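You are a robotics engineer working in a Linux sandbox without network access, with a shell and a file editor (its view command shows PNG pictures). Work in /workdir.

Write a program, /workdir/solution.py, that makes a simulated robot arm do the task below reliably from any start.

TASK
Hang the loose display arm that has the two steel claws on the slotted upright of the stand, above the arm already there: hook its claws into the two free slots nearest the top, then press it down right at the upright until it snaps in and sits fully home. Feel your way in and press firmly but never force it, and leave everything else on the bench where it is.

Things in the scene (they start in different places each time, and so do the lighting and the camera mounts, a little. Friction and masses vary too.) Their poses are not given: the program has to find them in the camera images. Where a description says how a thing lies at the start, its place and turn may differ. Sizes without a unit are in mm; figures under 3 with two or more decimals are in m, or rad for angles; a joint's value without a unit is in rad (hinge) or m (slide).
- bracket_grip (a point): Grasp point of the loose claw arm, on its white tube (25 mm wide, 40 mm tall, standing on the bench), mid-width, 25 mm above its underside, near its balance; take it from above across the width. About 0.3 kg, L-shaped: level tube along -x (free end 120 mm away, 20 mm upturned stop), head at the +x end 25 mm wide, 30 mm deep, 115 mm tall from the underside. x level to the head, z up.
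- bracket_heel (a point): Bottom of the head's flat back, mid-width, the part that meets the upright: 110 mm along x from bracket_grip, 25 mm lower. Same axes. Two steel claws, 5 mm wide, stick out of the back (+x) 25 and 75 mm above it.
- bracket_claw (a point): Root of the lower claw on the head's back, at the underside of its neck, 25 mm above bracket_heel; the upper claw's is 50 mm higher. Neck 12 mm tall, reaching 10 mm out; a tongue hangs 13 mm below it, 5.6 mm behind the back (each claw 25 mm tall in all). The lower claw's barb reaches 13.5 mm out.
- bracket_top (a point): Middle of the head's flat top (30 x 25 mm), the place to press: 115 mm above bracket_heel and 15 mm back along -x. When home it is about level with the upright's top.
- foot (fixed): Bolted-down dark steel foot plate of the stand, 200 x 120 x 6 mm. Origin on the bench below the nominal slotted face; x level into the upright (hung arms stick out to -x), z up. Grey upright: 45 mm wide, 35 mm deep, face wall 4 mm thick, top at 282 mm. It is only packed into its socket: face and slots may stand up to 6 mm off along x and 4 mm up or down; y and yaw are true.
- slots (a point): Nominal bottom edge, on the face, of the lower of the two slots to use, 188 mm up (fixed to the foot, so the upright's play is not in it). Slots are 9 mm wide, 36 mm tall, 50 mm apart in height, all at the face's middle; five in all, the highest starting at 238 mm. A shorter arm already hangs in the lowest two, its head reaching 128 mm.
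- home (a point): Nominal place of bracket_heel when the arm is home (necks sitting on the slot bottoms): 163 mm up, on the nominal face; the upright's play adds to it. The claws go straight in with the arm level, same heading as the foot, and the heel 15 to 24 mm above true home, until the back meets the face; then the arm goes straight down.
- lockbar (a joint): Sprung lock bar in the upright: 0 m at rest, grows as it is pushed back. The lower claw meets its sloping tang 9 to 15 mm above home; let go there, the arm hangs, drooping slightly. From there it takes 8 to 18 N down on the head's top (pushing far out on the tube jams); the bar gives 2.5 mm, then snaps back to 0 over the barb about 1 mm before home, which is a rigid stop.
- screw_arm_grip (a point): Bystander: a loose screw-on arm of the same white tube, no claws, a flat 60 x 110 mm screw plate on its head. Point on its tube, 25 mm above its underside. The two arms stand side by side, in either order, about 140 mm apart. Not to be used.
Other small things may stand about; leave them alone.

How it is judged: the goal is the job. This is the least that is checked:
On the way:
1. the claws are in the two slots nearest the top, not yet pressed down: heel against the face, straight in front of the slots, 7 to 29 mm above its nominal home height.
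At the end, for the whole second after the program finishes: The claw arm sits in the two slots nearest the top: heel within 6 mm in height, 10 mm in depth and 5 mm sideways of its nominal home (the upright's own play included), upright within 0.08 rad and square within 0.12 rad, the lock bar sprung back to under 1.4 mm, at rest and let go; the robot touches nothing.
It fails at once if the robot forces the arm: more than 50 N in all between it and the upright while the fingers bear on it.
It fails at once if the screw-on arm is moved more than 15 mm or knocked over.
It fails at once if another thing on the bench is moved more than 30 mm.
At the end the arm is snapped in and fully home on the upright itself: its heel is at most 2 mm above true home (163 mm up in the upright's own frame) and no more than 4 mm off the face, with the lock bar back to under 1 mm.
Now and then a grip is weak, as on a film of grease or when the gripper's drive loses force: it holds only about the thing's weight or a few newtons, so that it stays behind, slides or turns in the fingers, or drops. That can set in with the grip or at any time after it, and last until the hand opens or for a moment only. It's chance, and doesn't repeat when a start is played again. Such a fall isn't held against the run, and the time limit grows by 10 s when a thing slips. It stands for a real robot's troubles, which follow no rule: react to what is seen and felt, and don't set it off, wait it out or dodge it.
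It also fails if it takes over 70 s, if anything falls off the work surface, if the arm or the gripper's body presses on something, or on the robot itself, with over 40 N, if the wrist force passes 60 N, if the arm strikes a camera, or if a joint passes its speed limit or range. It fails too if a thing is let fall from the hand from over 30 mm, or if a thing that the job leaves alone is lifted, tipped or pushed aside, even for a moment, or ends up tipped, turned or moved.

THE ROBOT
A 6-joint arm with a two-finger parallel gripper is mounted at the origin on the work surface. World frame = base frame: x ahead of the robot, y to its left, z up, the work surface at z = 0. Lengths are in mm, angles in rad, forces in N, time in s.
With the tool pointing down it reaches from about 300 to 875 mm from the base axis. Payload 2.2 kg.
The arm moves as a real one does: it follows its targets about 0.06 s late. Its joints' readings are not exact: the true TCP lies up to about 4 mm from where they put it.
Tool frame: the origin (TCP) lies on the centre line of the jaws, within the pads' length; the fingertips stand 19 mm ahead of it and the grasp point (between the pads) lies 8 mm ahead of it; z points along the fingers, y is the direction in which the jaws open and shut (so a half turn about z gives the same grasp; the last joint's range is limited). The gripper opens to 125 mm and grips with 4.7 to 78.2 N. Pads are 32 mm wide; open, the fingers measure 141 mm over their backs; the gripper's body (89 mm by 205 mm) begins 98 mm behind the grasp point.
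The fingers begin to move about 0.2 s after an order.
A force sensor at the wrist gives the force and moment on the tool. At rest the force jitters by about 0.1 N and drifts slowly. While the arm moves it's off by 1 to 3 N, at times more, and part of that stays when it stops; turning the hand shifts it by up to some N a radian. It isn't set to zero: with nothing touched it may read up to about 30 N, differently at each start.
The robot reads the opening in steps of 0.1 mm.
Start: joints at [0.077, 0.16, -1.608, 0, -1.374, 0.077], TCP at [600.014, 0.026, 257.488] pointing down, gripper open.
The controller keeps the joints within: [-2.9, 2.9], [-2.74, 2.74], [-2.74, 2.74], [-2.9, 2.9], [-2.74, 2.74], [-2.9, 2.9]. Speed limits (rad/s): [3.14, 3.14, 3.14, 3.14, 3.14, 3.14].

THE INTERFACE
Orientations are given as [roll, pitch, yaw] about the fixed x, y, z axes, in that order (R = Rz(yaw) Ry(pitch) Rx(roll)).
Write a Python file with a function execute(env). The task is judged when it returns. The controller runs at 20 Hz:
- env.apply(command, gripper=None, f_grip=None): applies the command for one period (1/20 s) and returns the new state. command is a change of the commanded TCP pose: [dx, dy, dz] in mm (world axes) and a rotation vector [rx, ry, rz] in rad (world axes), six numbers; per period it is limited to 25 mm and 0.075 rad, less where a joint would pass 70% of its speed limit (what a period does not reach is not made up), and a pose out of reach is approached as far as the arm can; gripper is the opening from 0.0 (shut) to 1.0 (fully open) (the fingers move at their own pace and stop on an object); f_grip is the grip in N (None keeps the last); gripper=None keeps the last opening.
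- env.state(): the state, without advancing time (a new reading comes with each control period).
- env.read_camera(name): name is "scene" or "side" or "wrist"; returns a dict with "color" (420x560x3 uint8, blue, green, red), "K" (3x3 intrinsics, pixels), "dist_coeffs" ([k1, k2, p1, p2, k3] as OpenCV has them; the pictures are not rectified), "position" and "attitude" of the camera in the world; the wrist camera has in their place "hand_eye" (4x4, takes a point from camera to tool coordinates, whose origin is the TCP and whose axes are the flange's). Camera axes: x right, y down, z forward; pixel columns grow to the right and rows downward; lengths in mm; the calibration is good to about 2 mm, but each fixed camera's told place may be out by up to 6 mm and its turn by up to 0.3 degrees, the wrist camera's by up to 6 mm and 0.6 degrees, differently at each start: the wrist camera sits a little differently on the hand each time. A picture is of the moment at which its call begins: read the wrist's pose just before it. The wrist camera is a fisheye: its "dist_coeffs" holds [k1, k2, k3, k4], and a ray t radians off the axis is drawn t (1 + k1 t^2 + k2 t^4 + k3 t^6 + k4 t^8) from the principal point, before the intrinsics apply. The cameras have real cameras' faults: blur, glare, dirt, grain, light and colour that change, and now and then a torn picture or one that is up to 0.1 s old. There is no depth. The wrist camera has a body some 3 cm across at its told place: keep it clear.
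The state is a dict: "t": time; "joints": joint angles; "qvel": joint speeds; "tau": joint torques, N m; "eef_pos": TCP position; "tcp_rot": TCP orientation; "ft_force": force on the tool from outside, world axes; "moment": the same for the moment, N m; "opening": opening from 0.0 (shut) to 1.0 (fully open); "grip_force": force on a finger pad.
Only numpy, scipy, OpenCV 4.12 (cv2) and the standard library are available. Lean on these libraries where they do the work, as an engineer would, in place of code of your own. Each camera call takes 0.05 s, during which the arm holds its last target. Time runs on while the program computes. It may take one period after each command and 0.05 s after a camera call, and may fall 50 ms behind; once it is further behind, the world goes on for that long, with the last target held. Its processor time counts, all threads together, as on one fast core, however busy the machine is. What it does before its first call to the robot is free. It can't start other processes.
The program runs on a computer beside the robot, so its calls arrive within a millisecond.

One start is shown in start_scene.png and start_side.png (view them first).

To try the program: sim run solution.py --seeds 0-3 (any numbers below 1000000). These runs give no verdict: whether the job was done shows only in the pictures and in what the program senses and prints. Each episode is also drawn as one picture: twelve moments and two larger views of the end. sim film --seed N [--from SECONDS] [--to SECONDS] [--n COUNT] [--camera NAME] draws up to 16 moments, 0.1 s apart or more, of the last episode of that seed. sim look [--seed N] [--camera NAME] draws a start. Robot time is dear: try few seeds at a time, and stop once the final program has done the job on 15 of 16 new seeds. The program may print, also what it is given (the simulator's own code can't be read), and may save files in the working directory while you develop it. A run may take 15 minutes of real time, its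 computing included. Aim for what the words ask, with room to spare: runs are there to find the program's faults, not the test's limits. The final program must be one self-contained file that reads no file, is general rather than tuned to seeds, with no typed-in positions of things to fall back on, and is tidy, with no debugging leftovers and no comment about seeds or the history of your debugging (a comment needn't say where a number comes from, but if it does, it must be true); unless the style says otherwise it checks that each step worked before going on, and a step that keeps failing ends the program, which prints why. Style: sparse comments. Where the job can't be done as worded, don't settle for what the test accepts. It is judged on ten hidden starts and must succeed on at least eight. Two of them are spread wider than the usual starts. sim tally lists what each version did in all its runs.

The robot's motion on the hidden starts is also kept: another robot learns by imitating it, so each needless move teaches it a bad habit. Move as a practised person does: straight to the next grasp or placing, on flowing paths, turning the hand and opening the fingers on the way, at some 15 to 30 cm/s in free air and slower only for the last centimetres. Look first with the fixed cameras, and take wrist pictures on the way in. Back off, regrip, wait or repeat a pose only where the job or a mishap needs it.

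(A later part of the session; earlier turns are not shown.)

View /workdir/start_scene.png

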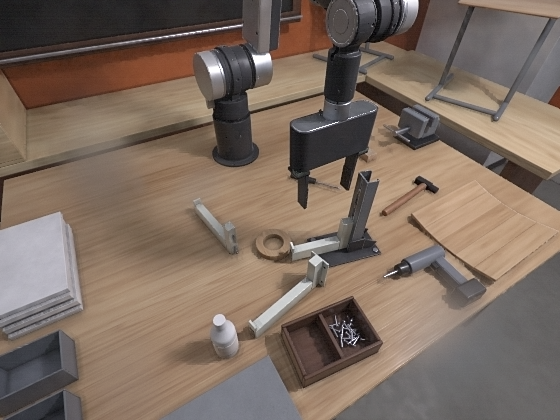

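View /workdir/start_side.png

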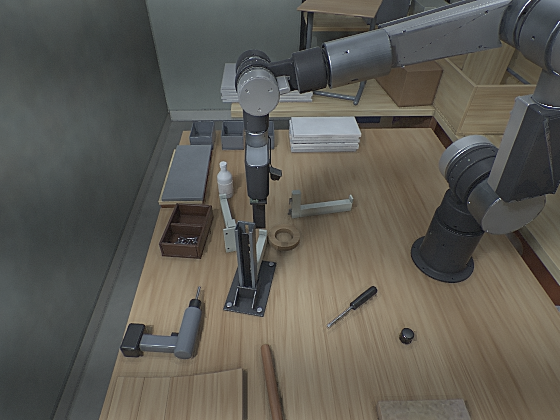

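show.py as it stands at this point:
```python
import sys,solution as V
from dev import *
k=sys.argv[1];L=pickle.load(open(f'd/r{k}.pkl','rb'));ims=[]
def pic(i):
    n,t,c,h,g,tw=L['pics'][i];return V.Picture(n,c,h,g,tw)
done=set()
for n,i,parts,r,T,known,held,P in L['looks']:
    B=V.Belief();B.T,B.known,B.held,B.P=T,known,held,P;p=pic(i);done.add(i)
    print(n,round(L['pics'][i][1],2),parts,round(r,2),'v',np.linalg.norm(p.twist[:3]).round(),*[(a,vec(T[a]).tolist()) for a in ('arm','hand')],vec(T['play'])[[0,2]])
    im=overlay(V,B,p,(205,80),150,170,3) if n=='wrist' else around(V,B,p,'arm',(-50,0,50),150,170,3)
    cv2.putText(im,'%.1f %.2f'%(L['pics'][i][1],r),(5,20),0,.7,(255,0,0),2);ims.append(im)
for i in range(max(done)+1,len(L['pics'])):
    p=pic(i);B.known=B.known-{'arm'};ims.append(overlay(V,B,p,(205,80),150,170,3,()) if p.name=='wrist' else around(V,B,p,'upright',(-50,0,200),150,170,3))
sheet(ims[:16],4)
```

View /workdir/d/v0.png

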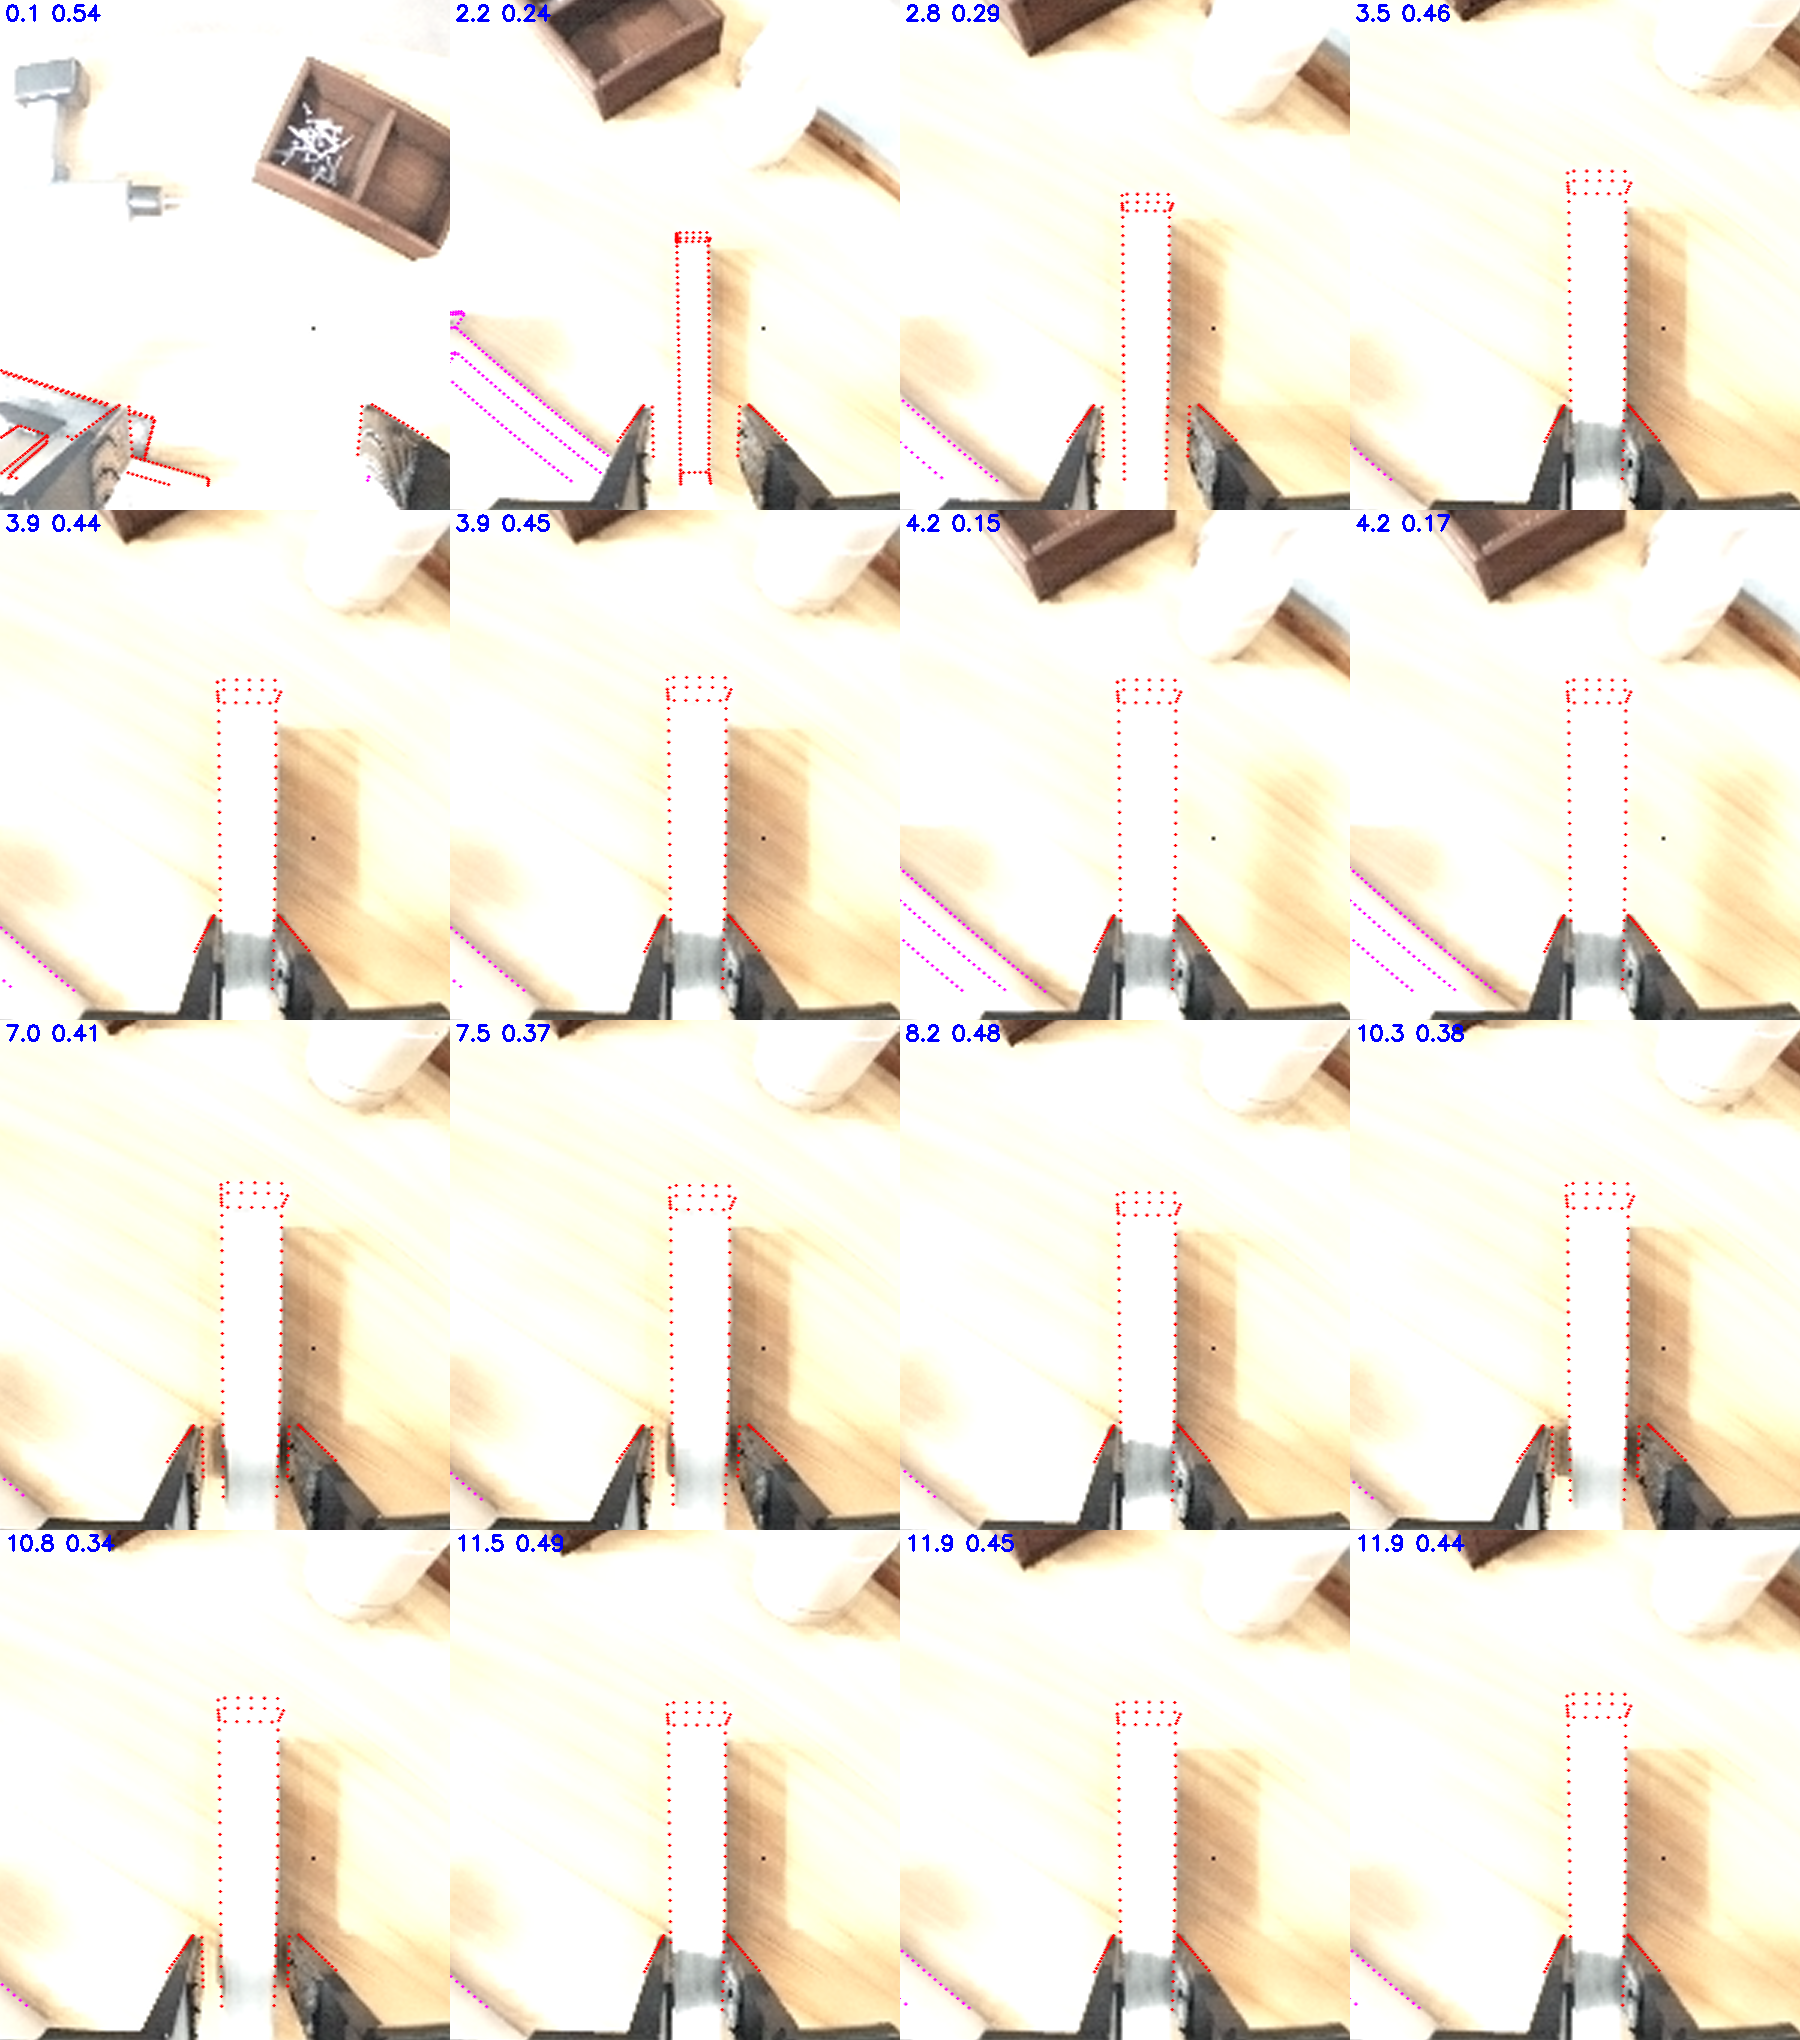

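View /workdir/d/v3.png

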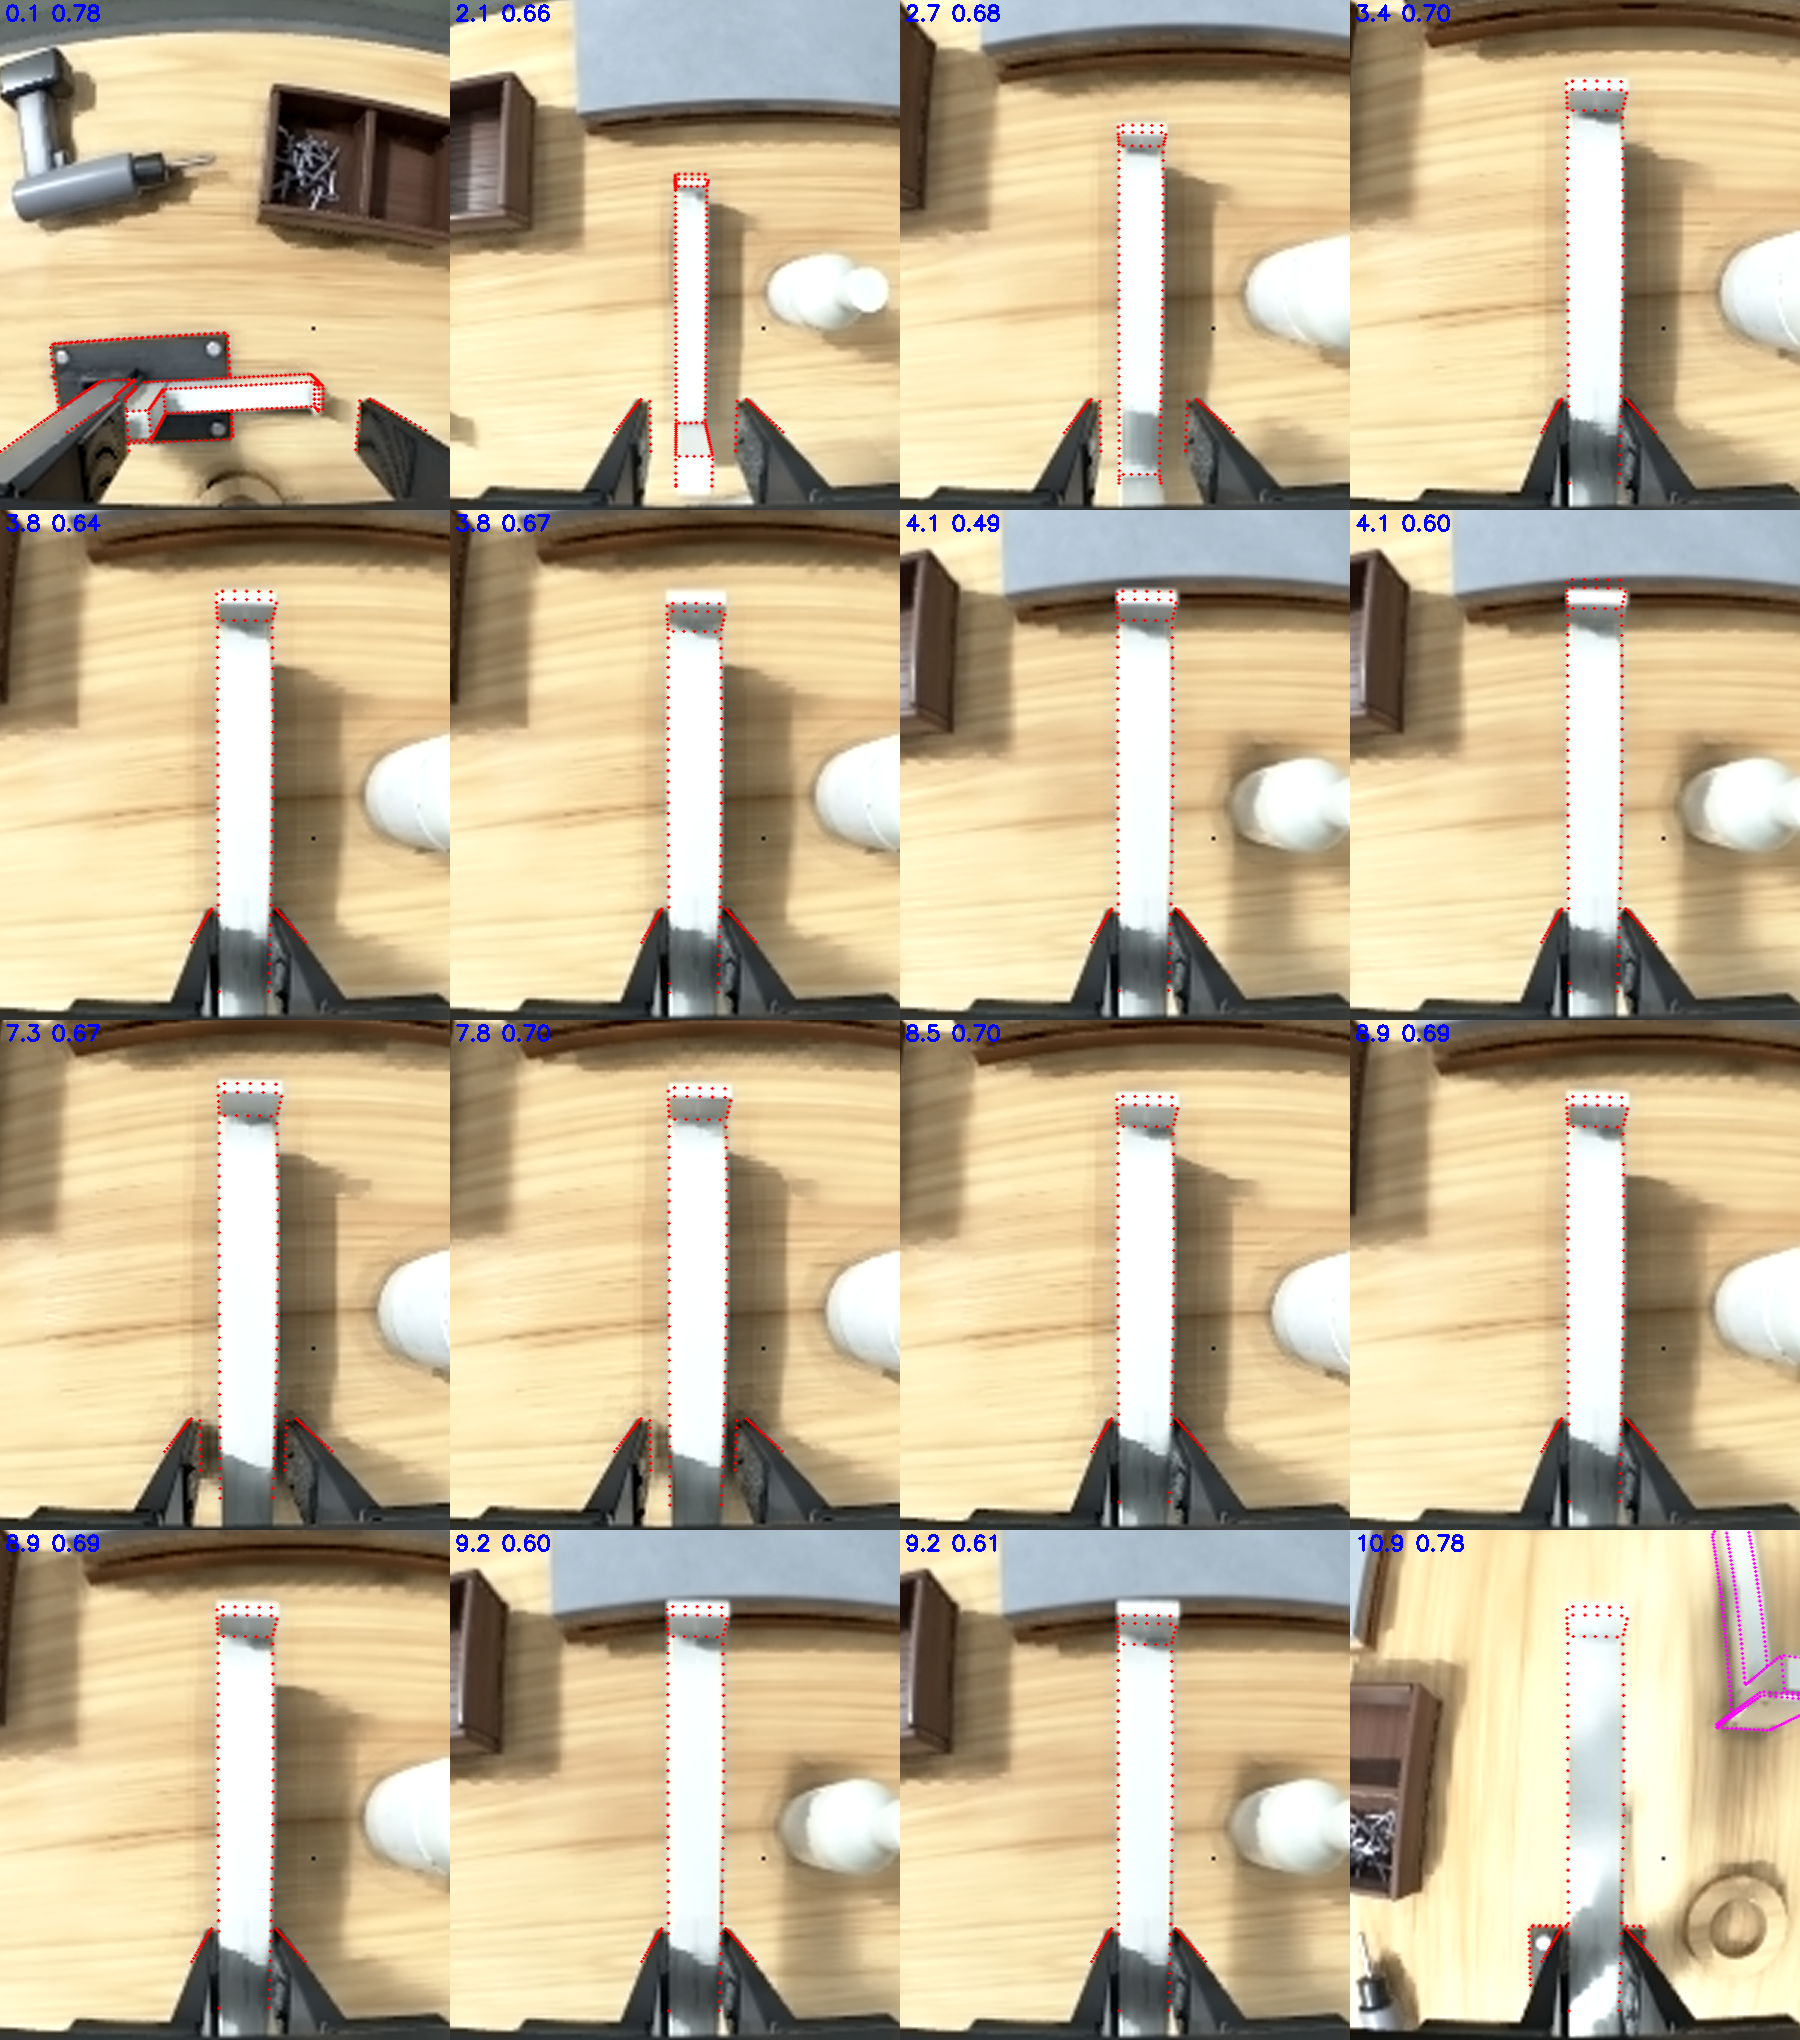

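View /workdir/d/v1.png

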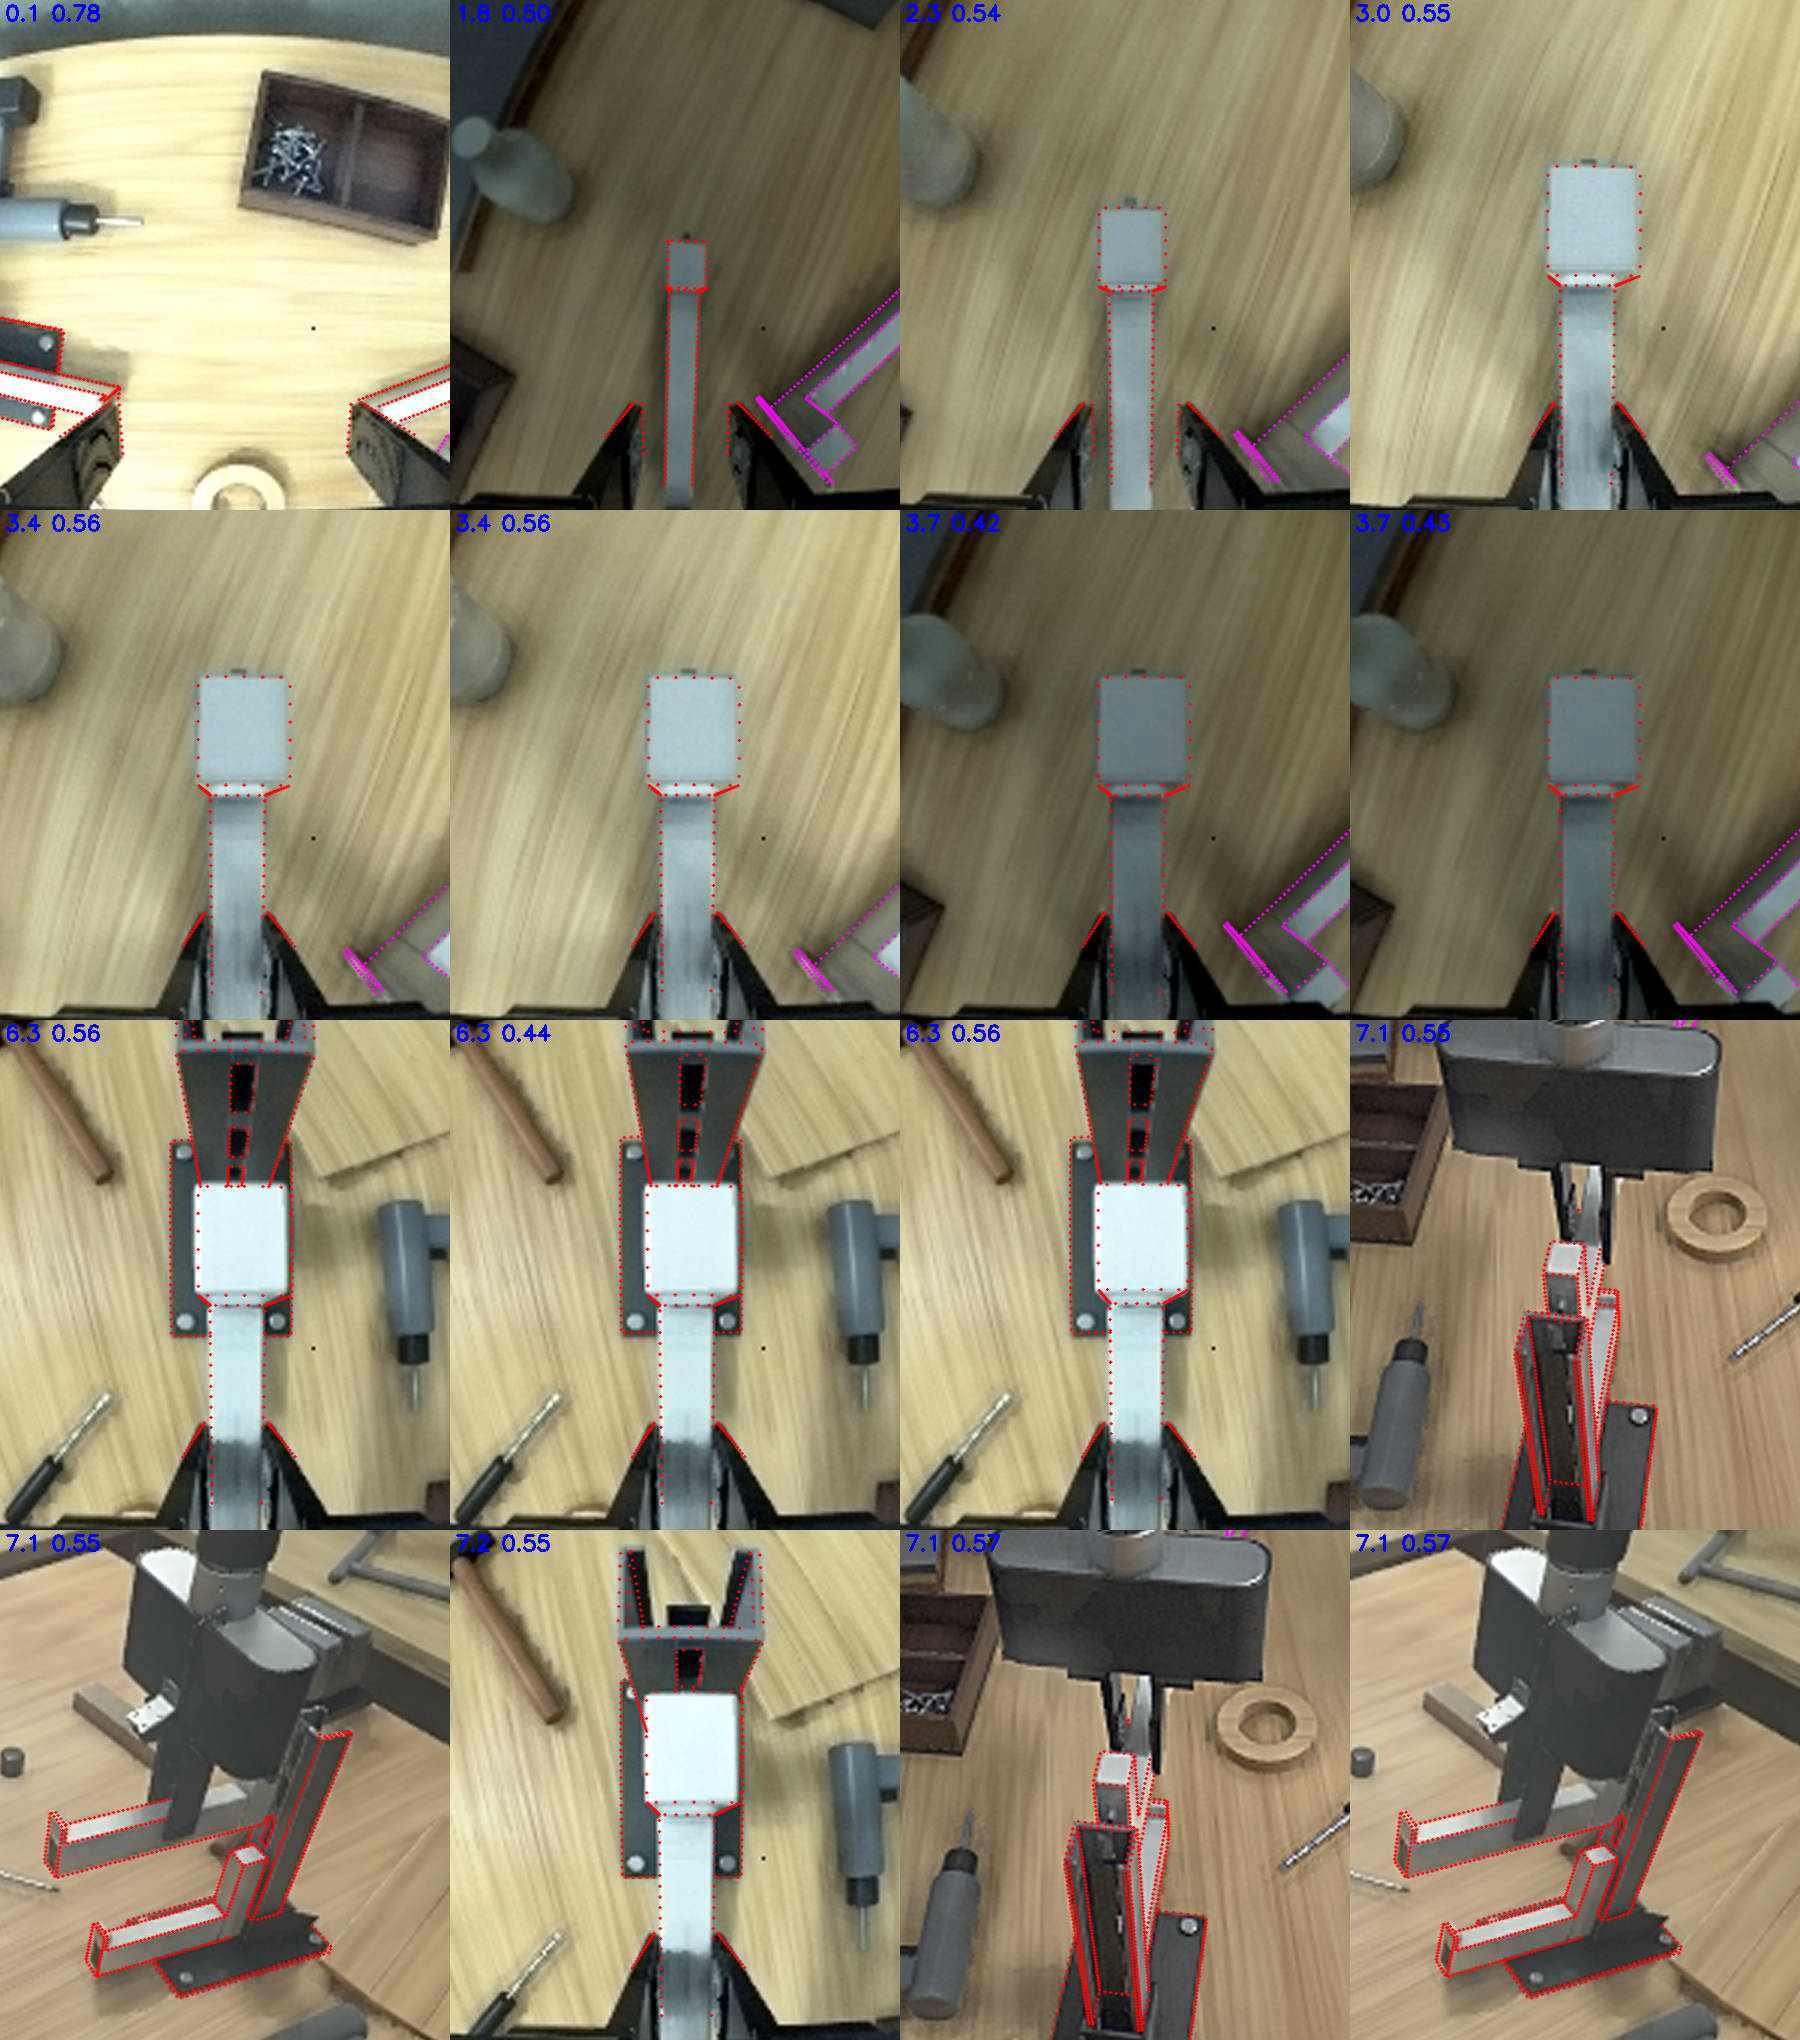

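```bash
cd /workdir; sed -i 's/ims\[:16\]/ims[-8:]/' show.py; python3 show.py 3 | tail -14; cat > st.py <<'E'
import sys,pickle,numpy as np
np.set_printoptions(precision=1,suppress=True,linewidth=200)
L=pickle.load(open(f'd/r{sys.argv[1]}.pkl','rb'));a,b=map(float,sys.argv[2:4]);n=int(sys.argv[4]) if len(sys.argv)>4 else 1
for c,k,s in L['steps'][::n]:
    if a<=s['t']<=b: print('%.2f'%s['t'],c[:3],s['eef_pos'],(np.abs(s['tcp_rot'])*1000).round(),s['ft_force'],(s['moment']*10),'%.1f %.1f'%(s['opening']*125,s['grip_force']),k.get('f_grip'))
E
python3 st.py 3 15.8 17.7;echo; python3 st.py 0 7.8 9.6; echo; python3 st.py 0 4.2 6.8 2
```

View /workdir/d/v.png

```text
wrist 11.52 ('arm',) 0.49 v 0.0 ('arm', [-69.7, -0.0, 37.6, 0.3, 3139.6, 0.3]) ('hand', [1.1, 2.4, 2.6, 1.8, -2.9, 1.4]) [-4.6 -0.1]
side 11.42 ('arm',) 0.5 v 0.0 ('arm', [-69.8, -0.0, 35.2, 0.5, 3131.4, 0.4]) ('hand', [1.3, 2.7, 1.6, 1.8, -2.8, 2.1]) [-4.7 -0. ]
scene 11.47 ('arm',) 0.5 v 0.0 ('arm', [-69.8, -0.0, 35.2, 0.5, 3131.4, 0.4]) ('hand', [1.3, 2.7, 1.6, 1.8, -2.8, 2.1]) [-4.7 -0. ]
wrist 11.52 ('arm',) 0.5 v 0.0 ('arm', [-69.8, -0.0, 35.2, 0.5, 3131.4, 0.4]) ('hand', [1.3, 2.7, 1.6, 1.8, -2.8, 2.1]) [-4.7 -0. ]
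wrist 13.62 ('arm',) 0.48 v 0.0 ('arm', [-69.6, -0.0, 37.7, 0.3, 3139.6, 0.0]) ('hand', [1.1, 2.6, 2.6, 1.7, -2.6, 1.7]) [-4.7 -0.1]
scene 13.67 ('arm',) 0.48 v 0.0 ('arm', [-69.6, -0.0, 37.7, 0.3, 3139.6, 0.0]) ('hand', [1.1, 2.6, 2.6, 1.7, -2.6, 1.7]) [-4.7 -0.1]
wrist 13.62 ('arm',) 0.48 v 0.0 ('arm', [-68.2, -0.0, 36.0, 0.2, 3126.5, -0.0]) ('hand', [1.1, 2.6, 2.6, 1.9, -2.7, 1.7]) [-4.7 -0.1]
scene 13.67 ('arm',) 0.48 v 0.0 ('arm', [-68.2, -0.0, 36.0, 0.2, 3126.5, -0.0]) ('hand', [1.1, 2.6, 2.6, 1.9, -2.7, 1.7]) [-4.7 -0.1]
side 16.67 ('foot', 'upright') 0.57 v 0.0 ('arm', [562.2, 103.8, 165.5, -0.0, 0.0, 1619.1]) ('hand', [1.1, 2.8, 2.2, 2.1, -3.9, 1.9]) [-4.7  0.1]
scene 16.72 ('foot', 'upright') 0.57 v 0.0 ('arm', [562.2, 103.8, 165.5, -0.0, 0.0, 1619.1]) ('hand', [1.1, 2.8, 2.2, 2.1, -3.9, 1.9]) [-4.7  0.1]
wrist 16.77 ('foot', 'upright') 0.57 v 0.0 ('arm', [562.2, 103.8, 165.5, -0.0, 0.0, 1619.1]) ('hand', [1.1, 2.8, 2.2, 2.1, -3.9, 1.9]) [-4.7  0.1]
side 16.67 ('arm',) 0.64 v 0.0 ('arm', [562.4, 104.2, 161.8, 19.6, -10.0, 1619.6]) ('hand', [0.8, 2.3, 2.1, 2.3, -3.9, 1.2]) [-4.8  0.2]
scene 16.72 ('arm',) 0.64 v 0.0 ('arm', [562.4, 104.2, 161.8, 19.6, -10.0, 1619.6]) ('hand', [0.8, 2.3, 2.1, 2.3, -3.9, 1.2]) [-4.8  0.2]
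wrist 16.77 ('arm',) 0.64 v 0.0 ('arm', [562.4, 104.2, 161.8, 19.6, -10.0, 1619.6]) ('hand', [0.8, 2.3, 2.1, 2.3, -3.9, 1.2]) [-4.8  0.2]
15.82 [ 0.   0.  -1.2] [562.2  80.2 297.2] [3140.    2. 1524.] [ 3.6 -0.1  7.2] [1.4 2.5 0.7] 0.5 3.7 30
15.87 [ 0.   0.  -1.2] [562.2  80.2 297.1] [3140.    2. 1524.] [ 2.  -0.  13.7] [2.2 7.3 0.9] 0.5 6.9 30
15.92 [ 0.   0.  -1.2] [562.3  80.2 297.1] [3141.    2. 1524.] [ 0.9 -0.1 16.5] [2.9 9.6 1. ] 0.5 8.2 30
15.97 [-0.   0.  -1.2] [562.4  80.2 297. ] [3141.    2. 1524.] [-0.1 -0.3 21.2] [ 3.  12.2  1. ] 0.5 10.6 30
16.02 [-0.1 -0.  -0.7] [562.6  80.2 296.9] [3141.    2. 1524.] [-0.9 -0.3 24.9] [ 3.6 14.7  1. ] 0.5 12.4 30
16.07 [0.  0.  0.2] [562.7  80.2 296.9] [3141.    2. 1523.] [-1.5  0.2 27.1] [ 4.3 15.8  1.1] 0.5 13.6 30
16.12 [0.  0.  1.1] [562.7  80.2 296.9] [3141.    2. 1523.] [-1.5  0.3 27.6] [ 4.5 16.1  1.1] 0.5 13.7 30
16.17 [0.  0.  2.8] [562.7  80.2 296.9] [3141.    2. 1523.] [-1.   0.2 25.8] [ 4.  15.   1.1] 0.5 12.8 30
16.22 [0.  0.  4.7] [562.6  80.2 297. ] [3141.    2. 1524.] [ 2.  -0.2 15.2] [2.3 7.  0.8] 0.5 7.4 30
16.27 [0.  0.  6.4] [562.3  80.2 297.4] [3140.    1. 1524.] [6.5 0.1 0.1] [ 0.4 -2.8  0.2] 0.5 0.3 30
16.32 [0.  0.  7.3] [560.3  79.9 299.7] [3133.    2. 1524.] [ 4.  -0.8 -3. ] [-0.4  0.3  0.3] 0.5 0.0 30
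16.37 [0.  0.  7.5] [559.7  79.7 306.3] [3131.    3. 1524.] [ 3.2 -1.  -1.4] [-0.4  0.6  0.4] 0.5 0.0 30
16.42 [0. 0. 7.] [560.9  79.9 315.8] [3135.    2. 1524.] [ 2.4 -1.   0.6] [-0.3 -0.4  0.4] 0.5 0.0 30
16.47 [0.  0.  5.7] [562.2  80.2 325.1] [3139.    2. 1524.] [ 4.6 -0.5  0.9] [-0.2 -0.5  0.3] 0.5 0.0 30
16.52 [0.  0.  3.8] [563.   80.3 332.7] [3142.    1. 1524.] [ 4.  -0.9  1.6] [-0.3 -0.4  0.5] 0.5 0.0 30
16.57 [0. 0. 2.] [563.3  80.3 337.7] [3140.    1. 1524.] [ 5.  -0.3  2.4] [-0.2 -0.4  0.4] 0.5 0.0 30
16.62 [0.  0.  0.6] [563.2  80.3 339.9] [3140.    1. 1524.] [ 4.6 -0.1  1.8] [-0.1 -0.3  0.3] 0.5 0.0 30
16.67 [0. 0. 0.] [562.7  80.3 340.1] [3141.    1. 1524.] [ 4.6 -0.5  1.2] [-0.3 -0.3  0.3] 0.5 0.0 30

7.83 [0.  0.  0.2] [ 553.6 -390.1   38.5] [3141.    0.  568.] [  4.7  10.  -16.2] [ 2.  -2.  -0.7] 46.0 0.0 70.0
7.88 [0.  0.  0.1] [ 553.6 -390.1   38.7] [3141.    0.  567.] [  4.8   9.6 -16.4] [ 2.  -1.9 -0.8] 46.0 0.0 70.0
7.93 [0. 0. 0.] [ 553.5 -390.    38.7] [3141.    0.  567.] [  4.9  10.1 -16.6] [ 2.  -1.8 -0.5] 46.0 0.0 70.0
7.98 [0. 0. 0.] [ 553.4 -390.    38.6] [3140.    0.  567.] [  4.7   9.8 -16.9] [ 2.  -1.8 -0.6] 46.0 0.0 70.0
8.03 [0. 0. 0.] [ 553.4 -390.    38.6] [3140.    0.  567.] [  4.5   9.7 -16.8] [ 1.9 -1.9 -0.6] 46.0 0.0 70.0
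8.08 [0. 0. 0.] [ 553.5 -390.    38.7] [3141.    0.  567.] [  5.    9.9 -16.6] [ 2.1 -2.  -0.6] 46.0 0.0 70.0
8.13 [0. 0. 0.] [ 553.5 -390.    38.7] [3141.    0.  567.] [  4.9   9.8 -17. ] [ 2.  -1.8 -0.6] 40.0 0.0 70.0
8.18 [0. 0. 0.] [ 553.4 -390.    38.6] [3140.    0.  567.] [  4.8   9.8 -16.7] [ 2.1 -1.9 -0.6] 29.0 0.0 70.0
8.23 [0. 0. 0.] [ 553.5 -390.    38.6] [3141.    0.  567.] [  5.5   9.7 -16.2] [ 3.2 -2.3 -0.6] 24.7 70.0 70.0
8.33 [0.  0.  0.1] [ 553.5 -390.    38.6] [3141.    0.  567.] [  5.1   9.5 -16.9] [ 2.2 -2.3 -0.8] 24.7 70.0 70.0
8.38 [0.  0.  0.9] [ 553.5 -390.    38.7] [3141.    0.  568.] [  4.6  10.1 -15.9] [ 2.  -3.  -0.2] 24.7 70.0 70.0
8.43 [0.  0.  2.3] [ 553.  -389.7   38.7] [3140.    1.  567.] [  4.9   9.1 -18.9] [ 1.1 -3.1 -0.6] 25.0 18.5 70.0
8.48 [0.  0.  2.1] [ 552.2 -389.2   39.8] [3138.    2.  567.] [  4.3   9.7 -18.7] [ 1.7 -2.  -0.8] 25.0 14.9 70.0
8.53 [0.  0.  1.5] [ 552.2 -389.2   42.5] [3137.    2.  567.] [  3.8  11.  -18.3] [ 3.7 -0.3 -0.6] 25.0 14.6 70.0
8.58 [0.  0.  0.7] [ 553.1 -389.6   45.3] [3139.    1.  567.] [  4.3  10.6 -17.8] [ 3.3 -0.7 -0.8] 25.0 14.5 70.0
8.63 [0.  0.  0.1] [ 554.  -390.2   47.2] [3141.    0.  567.] [  5.    9.3 -17.7] [ 2.8 -1.4 -0.7] 25.0 14.5 70.0
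8.68 [0. 0. 0.] [ 554.3 -390.5   47.7] [3141.    1.  567.] [  4.6  10.  -16.6] [ 2.8 -2.  -0.7] 25.0 14.5 70.0
8.73 [0. 0. 0.] [ 554.3 -390.5   47.6] [3141.    1.  567.] [  5.    9.8 -15.2] [ 2.1 -1.6 -0.7] 25.0 14.5 70.0
8.78 [0. 0. 0.] [ 554.3 -390.5   47.6] [3141.    1.  567.] [  4.9   9.9 -16. ] [ 2.  -2.  -0.7] 25.0 14.5 70.0
8.83 [0. 0. 0.] [ 554.3 -390.5   47.6] [3141.    1.  567.] [  4.7   9.8 -15.7] [ 2.3 -1.9 -0.7] 25.0 14.5 70.0
8.88 [0. 0. 0.] [ 554.3 -390.5   47.6] [3141.    1.  567.] [  4.7   9.7 -15.9] [ 2.  -1.8 -0.8] 25.0 14.5 70.0
8.93 [0. 0. 0.] [ 554.3 -390.5   47.6] [3141.    1.  567.] [  4.6   9.9 -15.9] [ 2.3 -2.  -0.7] 25.0 14.5 70.0
8.98 [0. 0. 0.] [ 554.3 -390.5   47.6] [3141.    1.  567.] [  4.6   9.7 -15.5] [ 2.  -1.9 -0.7] 25.0 14.5 70.0
9.03 [0. 0. 0.] [ 554.3 -390.5   47.6] [3141.    1.  567.] [  4.9   9.8 -15.6] [ 2.2 -2.  -0.7] 25.0 14.5 70.0
9.08 [0. 0. 0.] [ 554.3 -390.5   47.6] [3141.    1.  567.] [  4.5   9.9 -15.4] [ 2.2 -1.8 -0.8] 25.0 14.5 70.0
9.13 [0. 0. 0.] [ 554.3 -390.5   47.6] [3141.    1.  567.] [  4.7   9.8 -15.1] [ 2.4 -1.7 -0.7] 25.0 14.5 70.0
9.18 [0. 0. 0.] [ 554.3 -390.5   47.5] [3141.    1.  567.] [  4.7   9.7 -15.2] [ 2.  -2.  -0.9] 25.0 14.5 70.0
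9.23 [0. 0. 0.] [ 554.2 -390.5   47.3] [3141.    0.  567.] [  4.8   9.6 -15.4] [ 1.6 -2.3 -0.6] 25.0 14.5 70.0
9.28 [0. 0. 0.] [ 554.2 -390.5   47.2] [3141.    0.  567.] [  5.    9.6 -15.2] [ 1.5 -2.3 -0.7] 25.0 14.5 70.0
9.33 [0. 0. 0.] [ 554.2 -390.5   47.2] [3141.    0.  567.] [  5.    9.6 -15.3] [ 1.2 -2.3 -0.8] 25.0 14.5 70.0
9.38 [0. 0. 0.] [ 554.2 -390.5   47.1] [3141.    0.  567.] [  5.2   9.6 -15.4] [ 1.1 -2.6 -0.8] 25.0 14.5 70.0
9.43 [0. 0. 0.] [ 554.2 -390.5   47.1] [3141.    0.  567.] [  5.2   9.3 -15.2] [ 1.1 -2.7 -0.7] 25.0 14.5 70.0
9.48 [ 0.  0. -3.] [ 554.2 -390.5   47. ] [3141.    0.  567.] [  5.    9.5 -14.8] [ 1.  -2.5 -0.8] 25.0 14.5 70.0
9.53 [ 0.  0. -3.] [ 554.3 -390.6   46.1] [3141.    0.  567.] [  4.9  10.  -13.7] [ 3.5 -0.8 -0.8] 25.0 14.5 70.0
9.58 [ 0.   0.  -2.8] [ 554.3 -390.4   42.7] [3141.    0.  567.] [  5.5   9.5 -14.6] [ 1.1 -2.7 -0.8] 25.0 14.5 70.0

4.28 [ 0.   0.  16.7] [ 554.  -391.8  157.8] [3132.    3.  570.] [  6.3   7.8 -14.1] [-0.7 -4.3 -0.7] 24.7 70.0 70.0
4.38 [0.  0.  1.9] [ 550.9 -389.6  173. ] [3141.    0.  570.] [ -1.1  13.2 -18.3] [ 5.8  4.6 -0.9] 24.7 70.0 70.0
4.48 [0. 0. 0.] [ 554.5 -391.8  179.9] [3132.    4.  570.] [  6.5   9.3 -16.2] [ 1.  -4.3 -0.6] 24.7 70.0 70.0
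4.58 [ 0.   0.  -0.1] [ 551.1 -389.8  174.9] [3142.    0.  570.] [  4.2   9.9 -21.1] [ 2.3 -1.  -0.6] 24.7 70.0 70.0
4.68 [ 0.   0.  -1.6] [ 551.6 -389.9  174.8] [3141.    0.  570.] [  4.9   9.5 -18.3] [ 2.2 -2.8 -0.5] 24.7 70.0 70.0
4.78 [ 0.   0.  -4.3] [ 551.7 -390.3  171.7] [3140.    0.  570.] [  4.3   9.2 -18.2] [ 1.8 -1.9 -0.6] 24.7 70.0 70.0
4.88 [ 0.   0.  -7.1] [ 552.  -390.2  161.9] [3140.    0.  570.] [  5.2   9.3 -17.5] [ 2.4 -2.3 -0.7] 24.7 70.0 70.0
4.98 [ 0.   0.  -8.5] [ 551.2 -389.9  145.9] [3141.    1.  570.] [  5.6   9.6 -18.2] [ 1.9 -1.9 -0.6] 24.7 70.0 70.0
5.08 [ 0.  0. -8.] [ 550.5 -389.3  127.5] [3140.    2.  570.] [  4.8   9.8 -20.8] [ 2.3 -2.2 -0.8] 24.7 70.0 70.0
5.18 [ 0.   0.  -5.8] [ 549.9 -389.   111.3] [3138.    2.  570.] [  4.6   8.5 -21. ] [ 2.  -1.8 -0.7] 24.7 70.0 70.0
5.28 [ 0.   0.  -5.8] [ 550.  -388.9  100.8] [3138.    2.  570.] [  4.6   9.9 -20.3] [ 2.8 -1.4 -0.6] 24.7 70.0 70.0
5.38 [ 0.   0.  -3.4] [ 552.  -390.2   93. ] [3140.    0.  570.] [  5.7   9.5 -19.2] [ 1.3 -3.5 -0.7] 24.7 70.0 70.0
5.48 [ 0.  0. -3.] [ 550.8 -389.4   85.6] [3140.    1.  570.] [  3.9   9.8 -19.8] [ 2.7 -1.3 -0.8] 24.7 70.0 70.0
5.58 [ 0.   0.  -2.9] [ 551.7 -390.    80.6] [3141.    0.  570.] [  4.7   9.7 -18.7] [ 1.9 -2.4 -0.7] 24.7 70.0 70.0
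5.68 [ 0.   0.  -2.8] [ 551.7 -390.    75.1] [3141.    0.  570.] [  5.1  10.2 -18.5] [ 2.1 -2.  -0.7] 24.7 70.0 70.0
5.78 [ 0.   0.  -2.5] [ 551.4 -389.8   69.4] [3141.    0.  570.] [  4.9   9.2 -19. ] [ 2.3 -2.2 -0.6] 24.7 70.0 70.0
5.88 [ 0.  0. -3.] [ 551.4 -389.8   64.1] [3141.    0.  570.] [  4.7   9.3 -18.5] [ 2.1 -2.  -0.6] 24.7 70.0 70.0
5.98 [ 0.   0.  -2.7] [ 551.4 -389.8   58.4] [3141.    0.  570.] [  5.1  10.  -18.9] [ 2.2 -2.1 -0.8] 24.7 70.0 70.0
6.08 [ 0.   0.  -2.9] [ 551.2 -389.7   52.8] [3141.    0.  570.] [  4.7  10.4 -19.5] [ 2.3 -1.9 -0.8] 24.7 70.0 70.0
6.18 [ 0.   0.  -2.8] [ 551.5 -389.8   47.3] [3141.    0.  570.] [  4.6   9.7 -18.4] [ 2.1 -2.2 -0.8] 24.7 70.0 70.0
6.28 [ 0.   0.  -2.8] [ 551.1 -389.7   41.4] [3141.    1.  570.] [  3.6   9.9 -19.3] [ 2.3 -1.9 -0.7] 24.7 70.0 70.0
6.38 [ 0.   0.  -2.8] [ 551.7 -390.    37.4] [3141.    0.  569.] [  2.9  12.  -12.9] [ 6.6  2.9 -1.4] 24.7 70.0 70.0
6.48 [ 0.   0.  -0.9] [ 551.9 -390.1   37.3] [3141.    1.  570.] [-1.7 16.9 16.6] [22.9 13.8 -1.5] 24.7 70.0 70.0
6.58 [0. 0. 0.] [ 551.9 -390.1   37.3] [3141.    2.  570.] [-2.4 17.6 19.9] [24.5 15.8 -1.4] 24.7 70.0 70.0
6.68 [0. 0. 0.] [ 551.9 -390.1   37.3] [3141.    2.  570.] [-2.4 17.4 19.8] [24.5 16.  -1.5] 24.7 70.0 70.0
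6.78 [0. 0. 0.] [ 554.1 -391.5   33.7] [3135.    2.  570.] [  7.7   6.7 -16.8] [-1.1 -5.3 -0.6] 30.7 0.0 70.0
```

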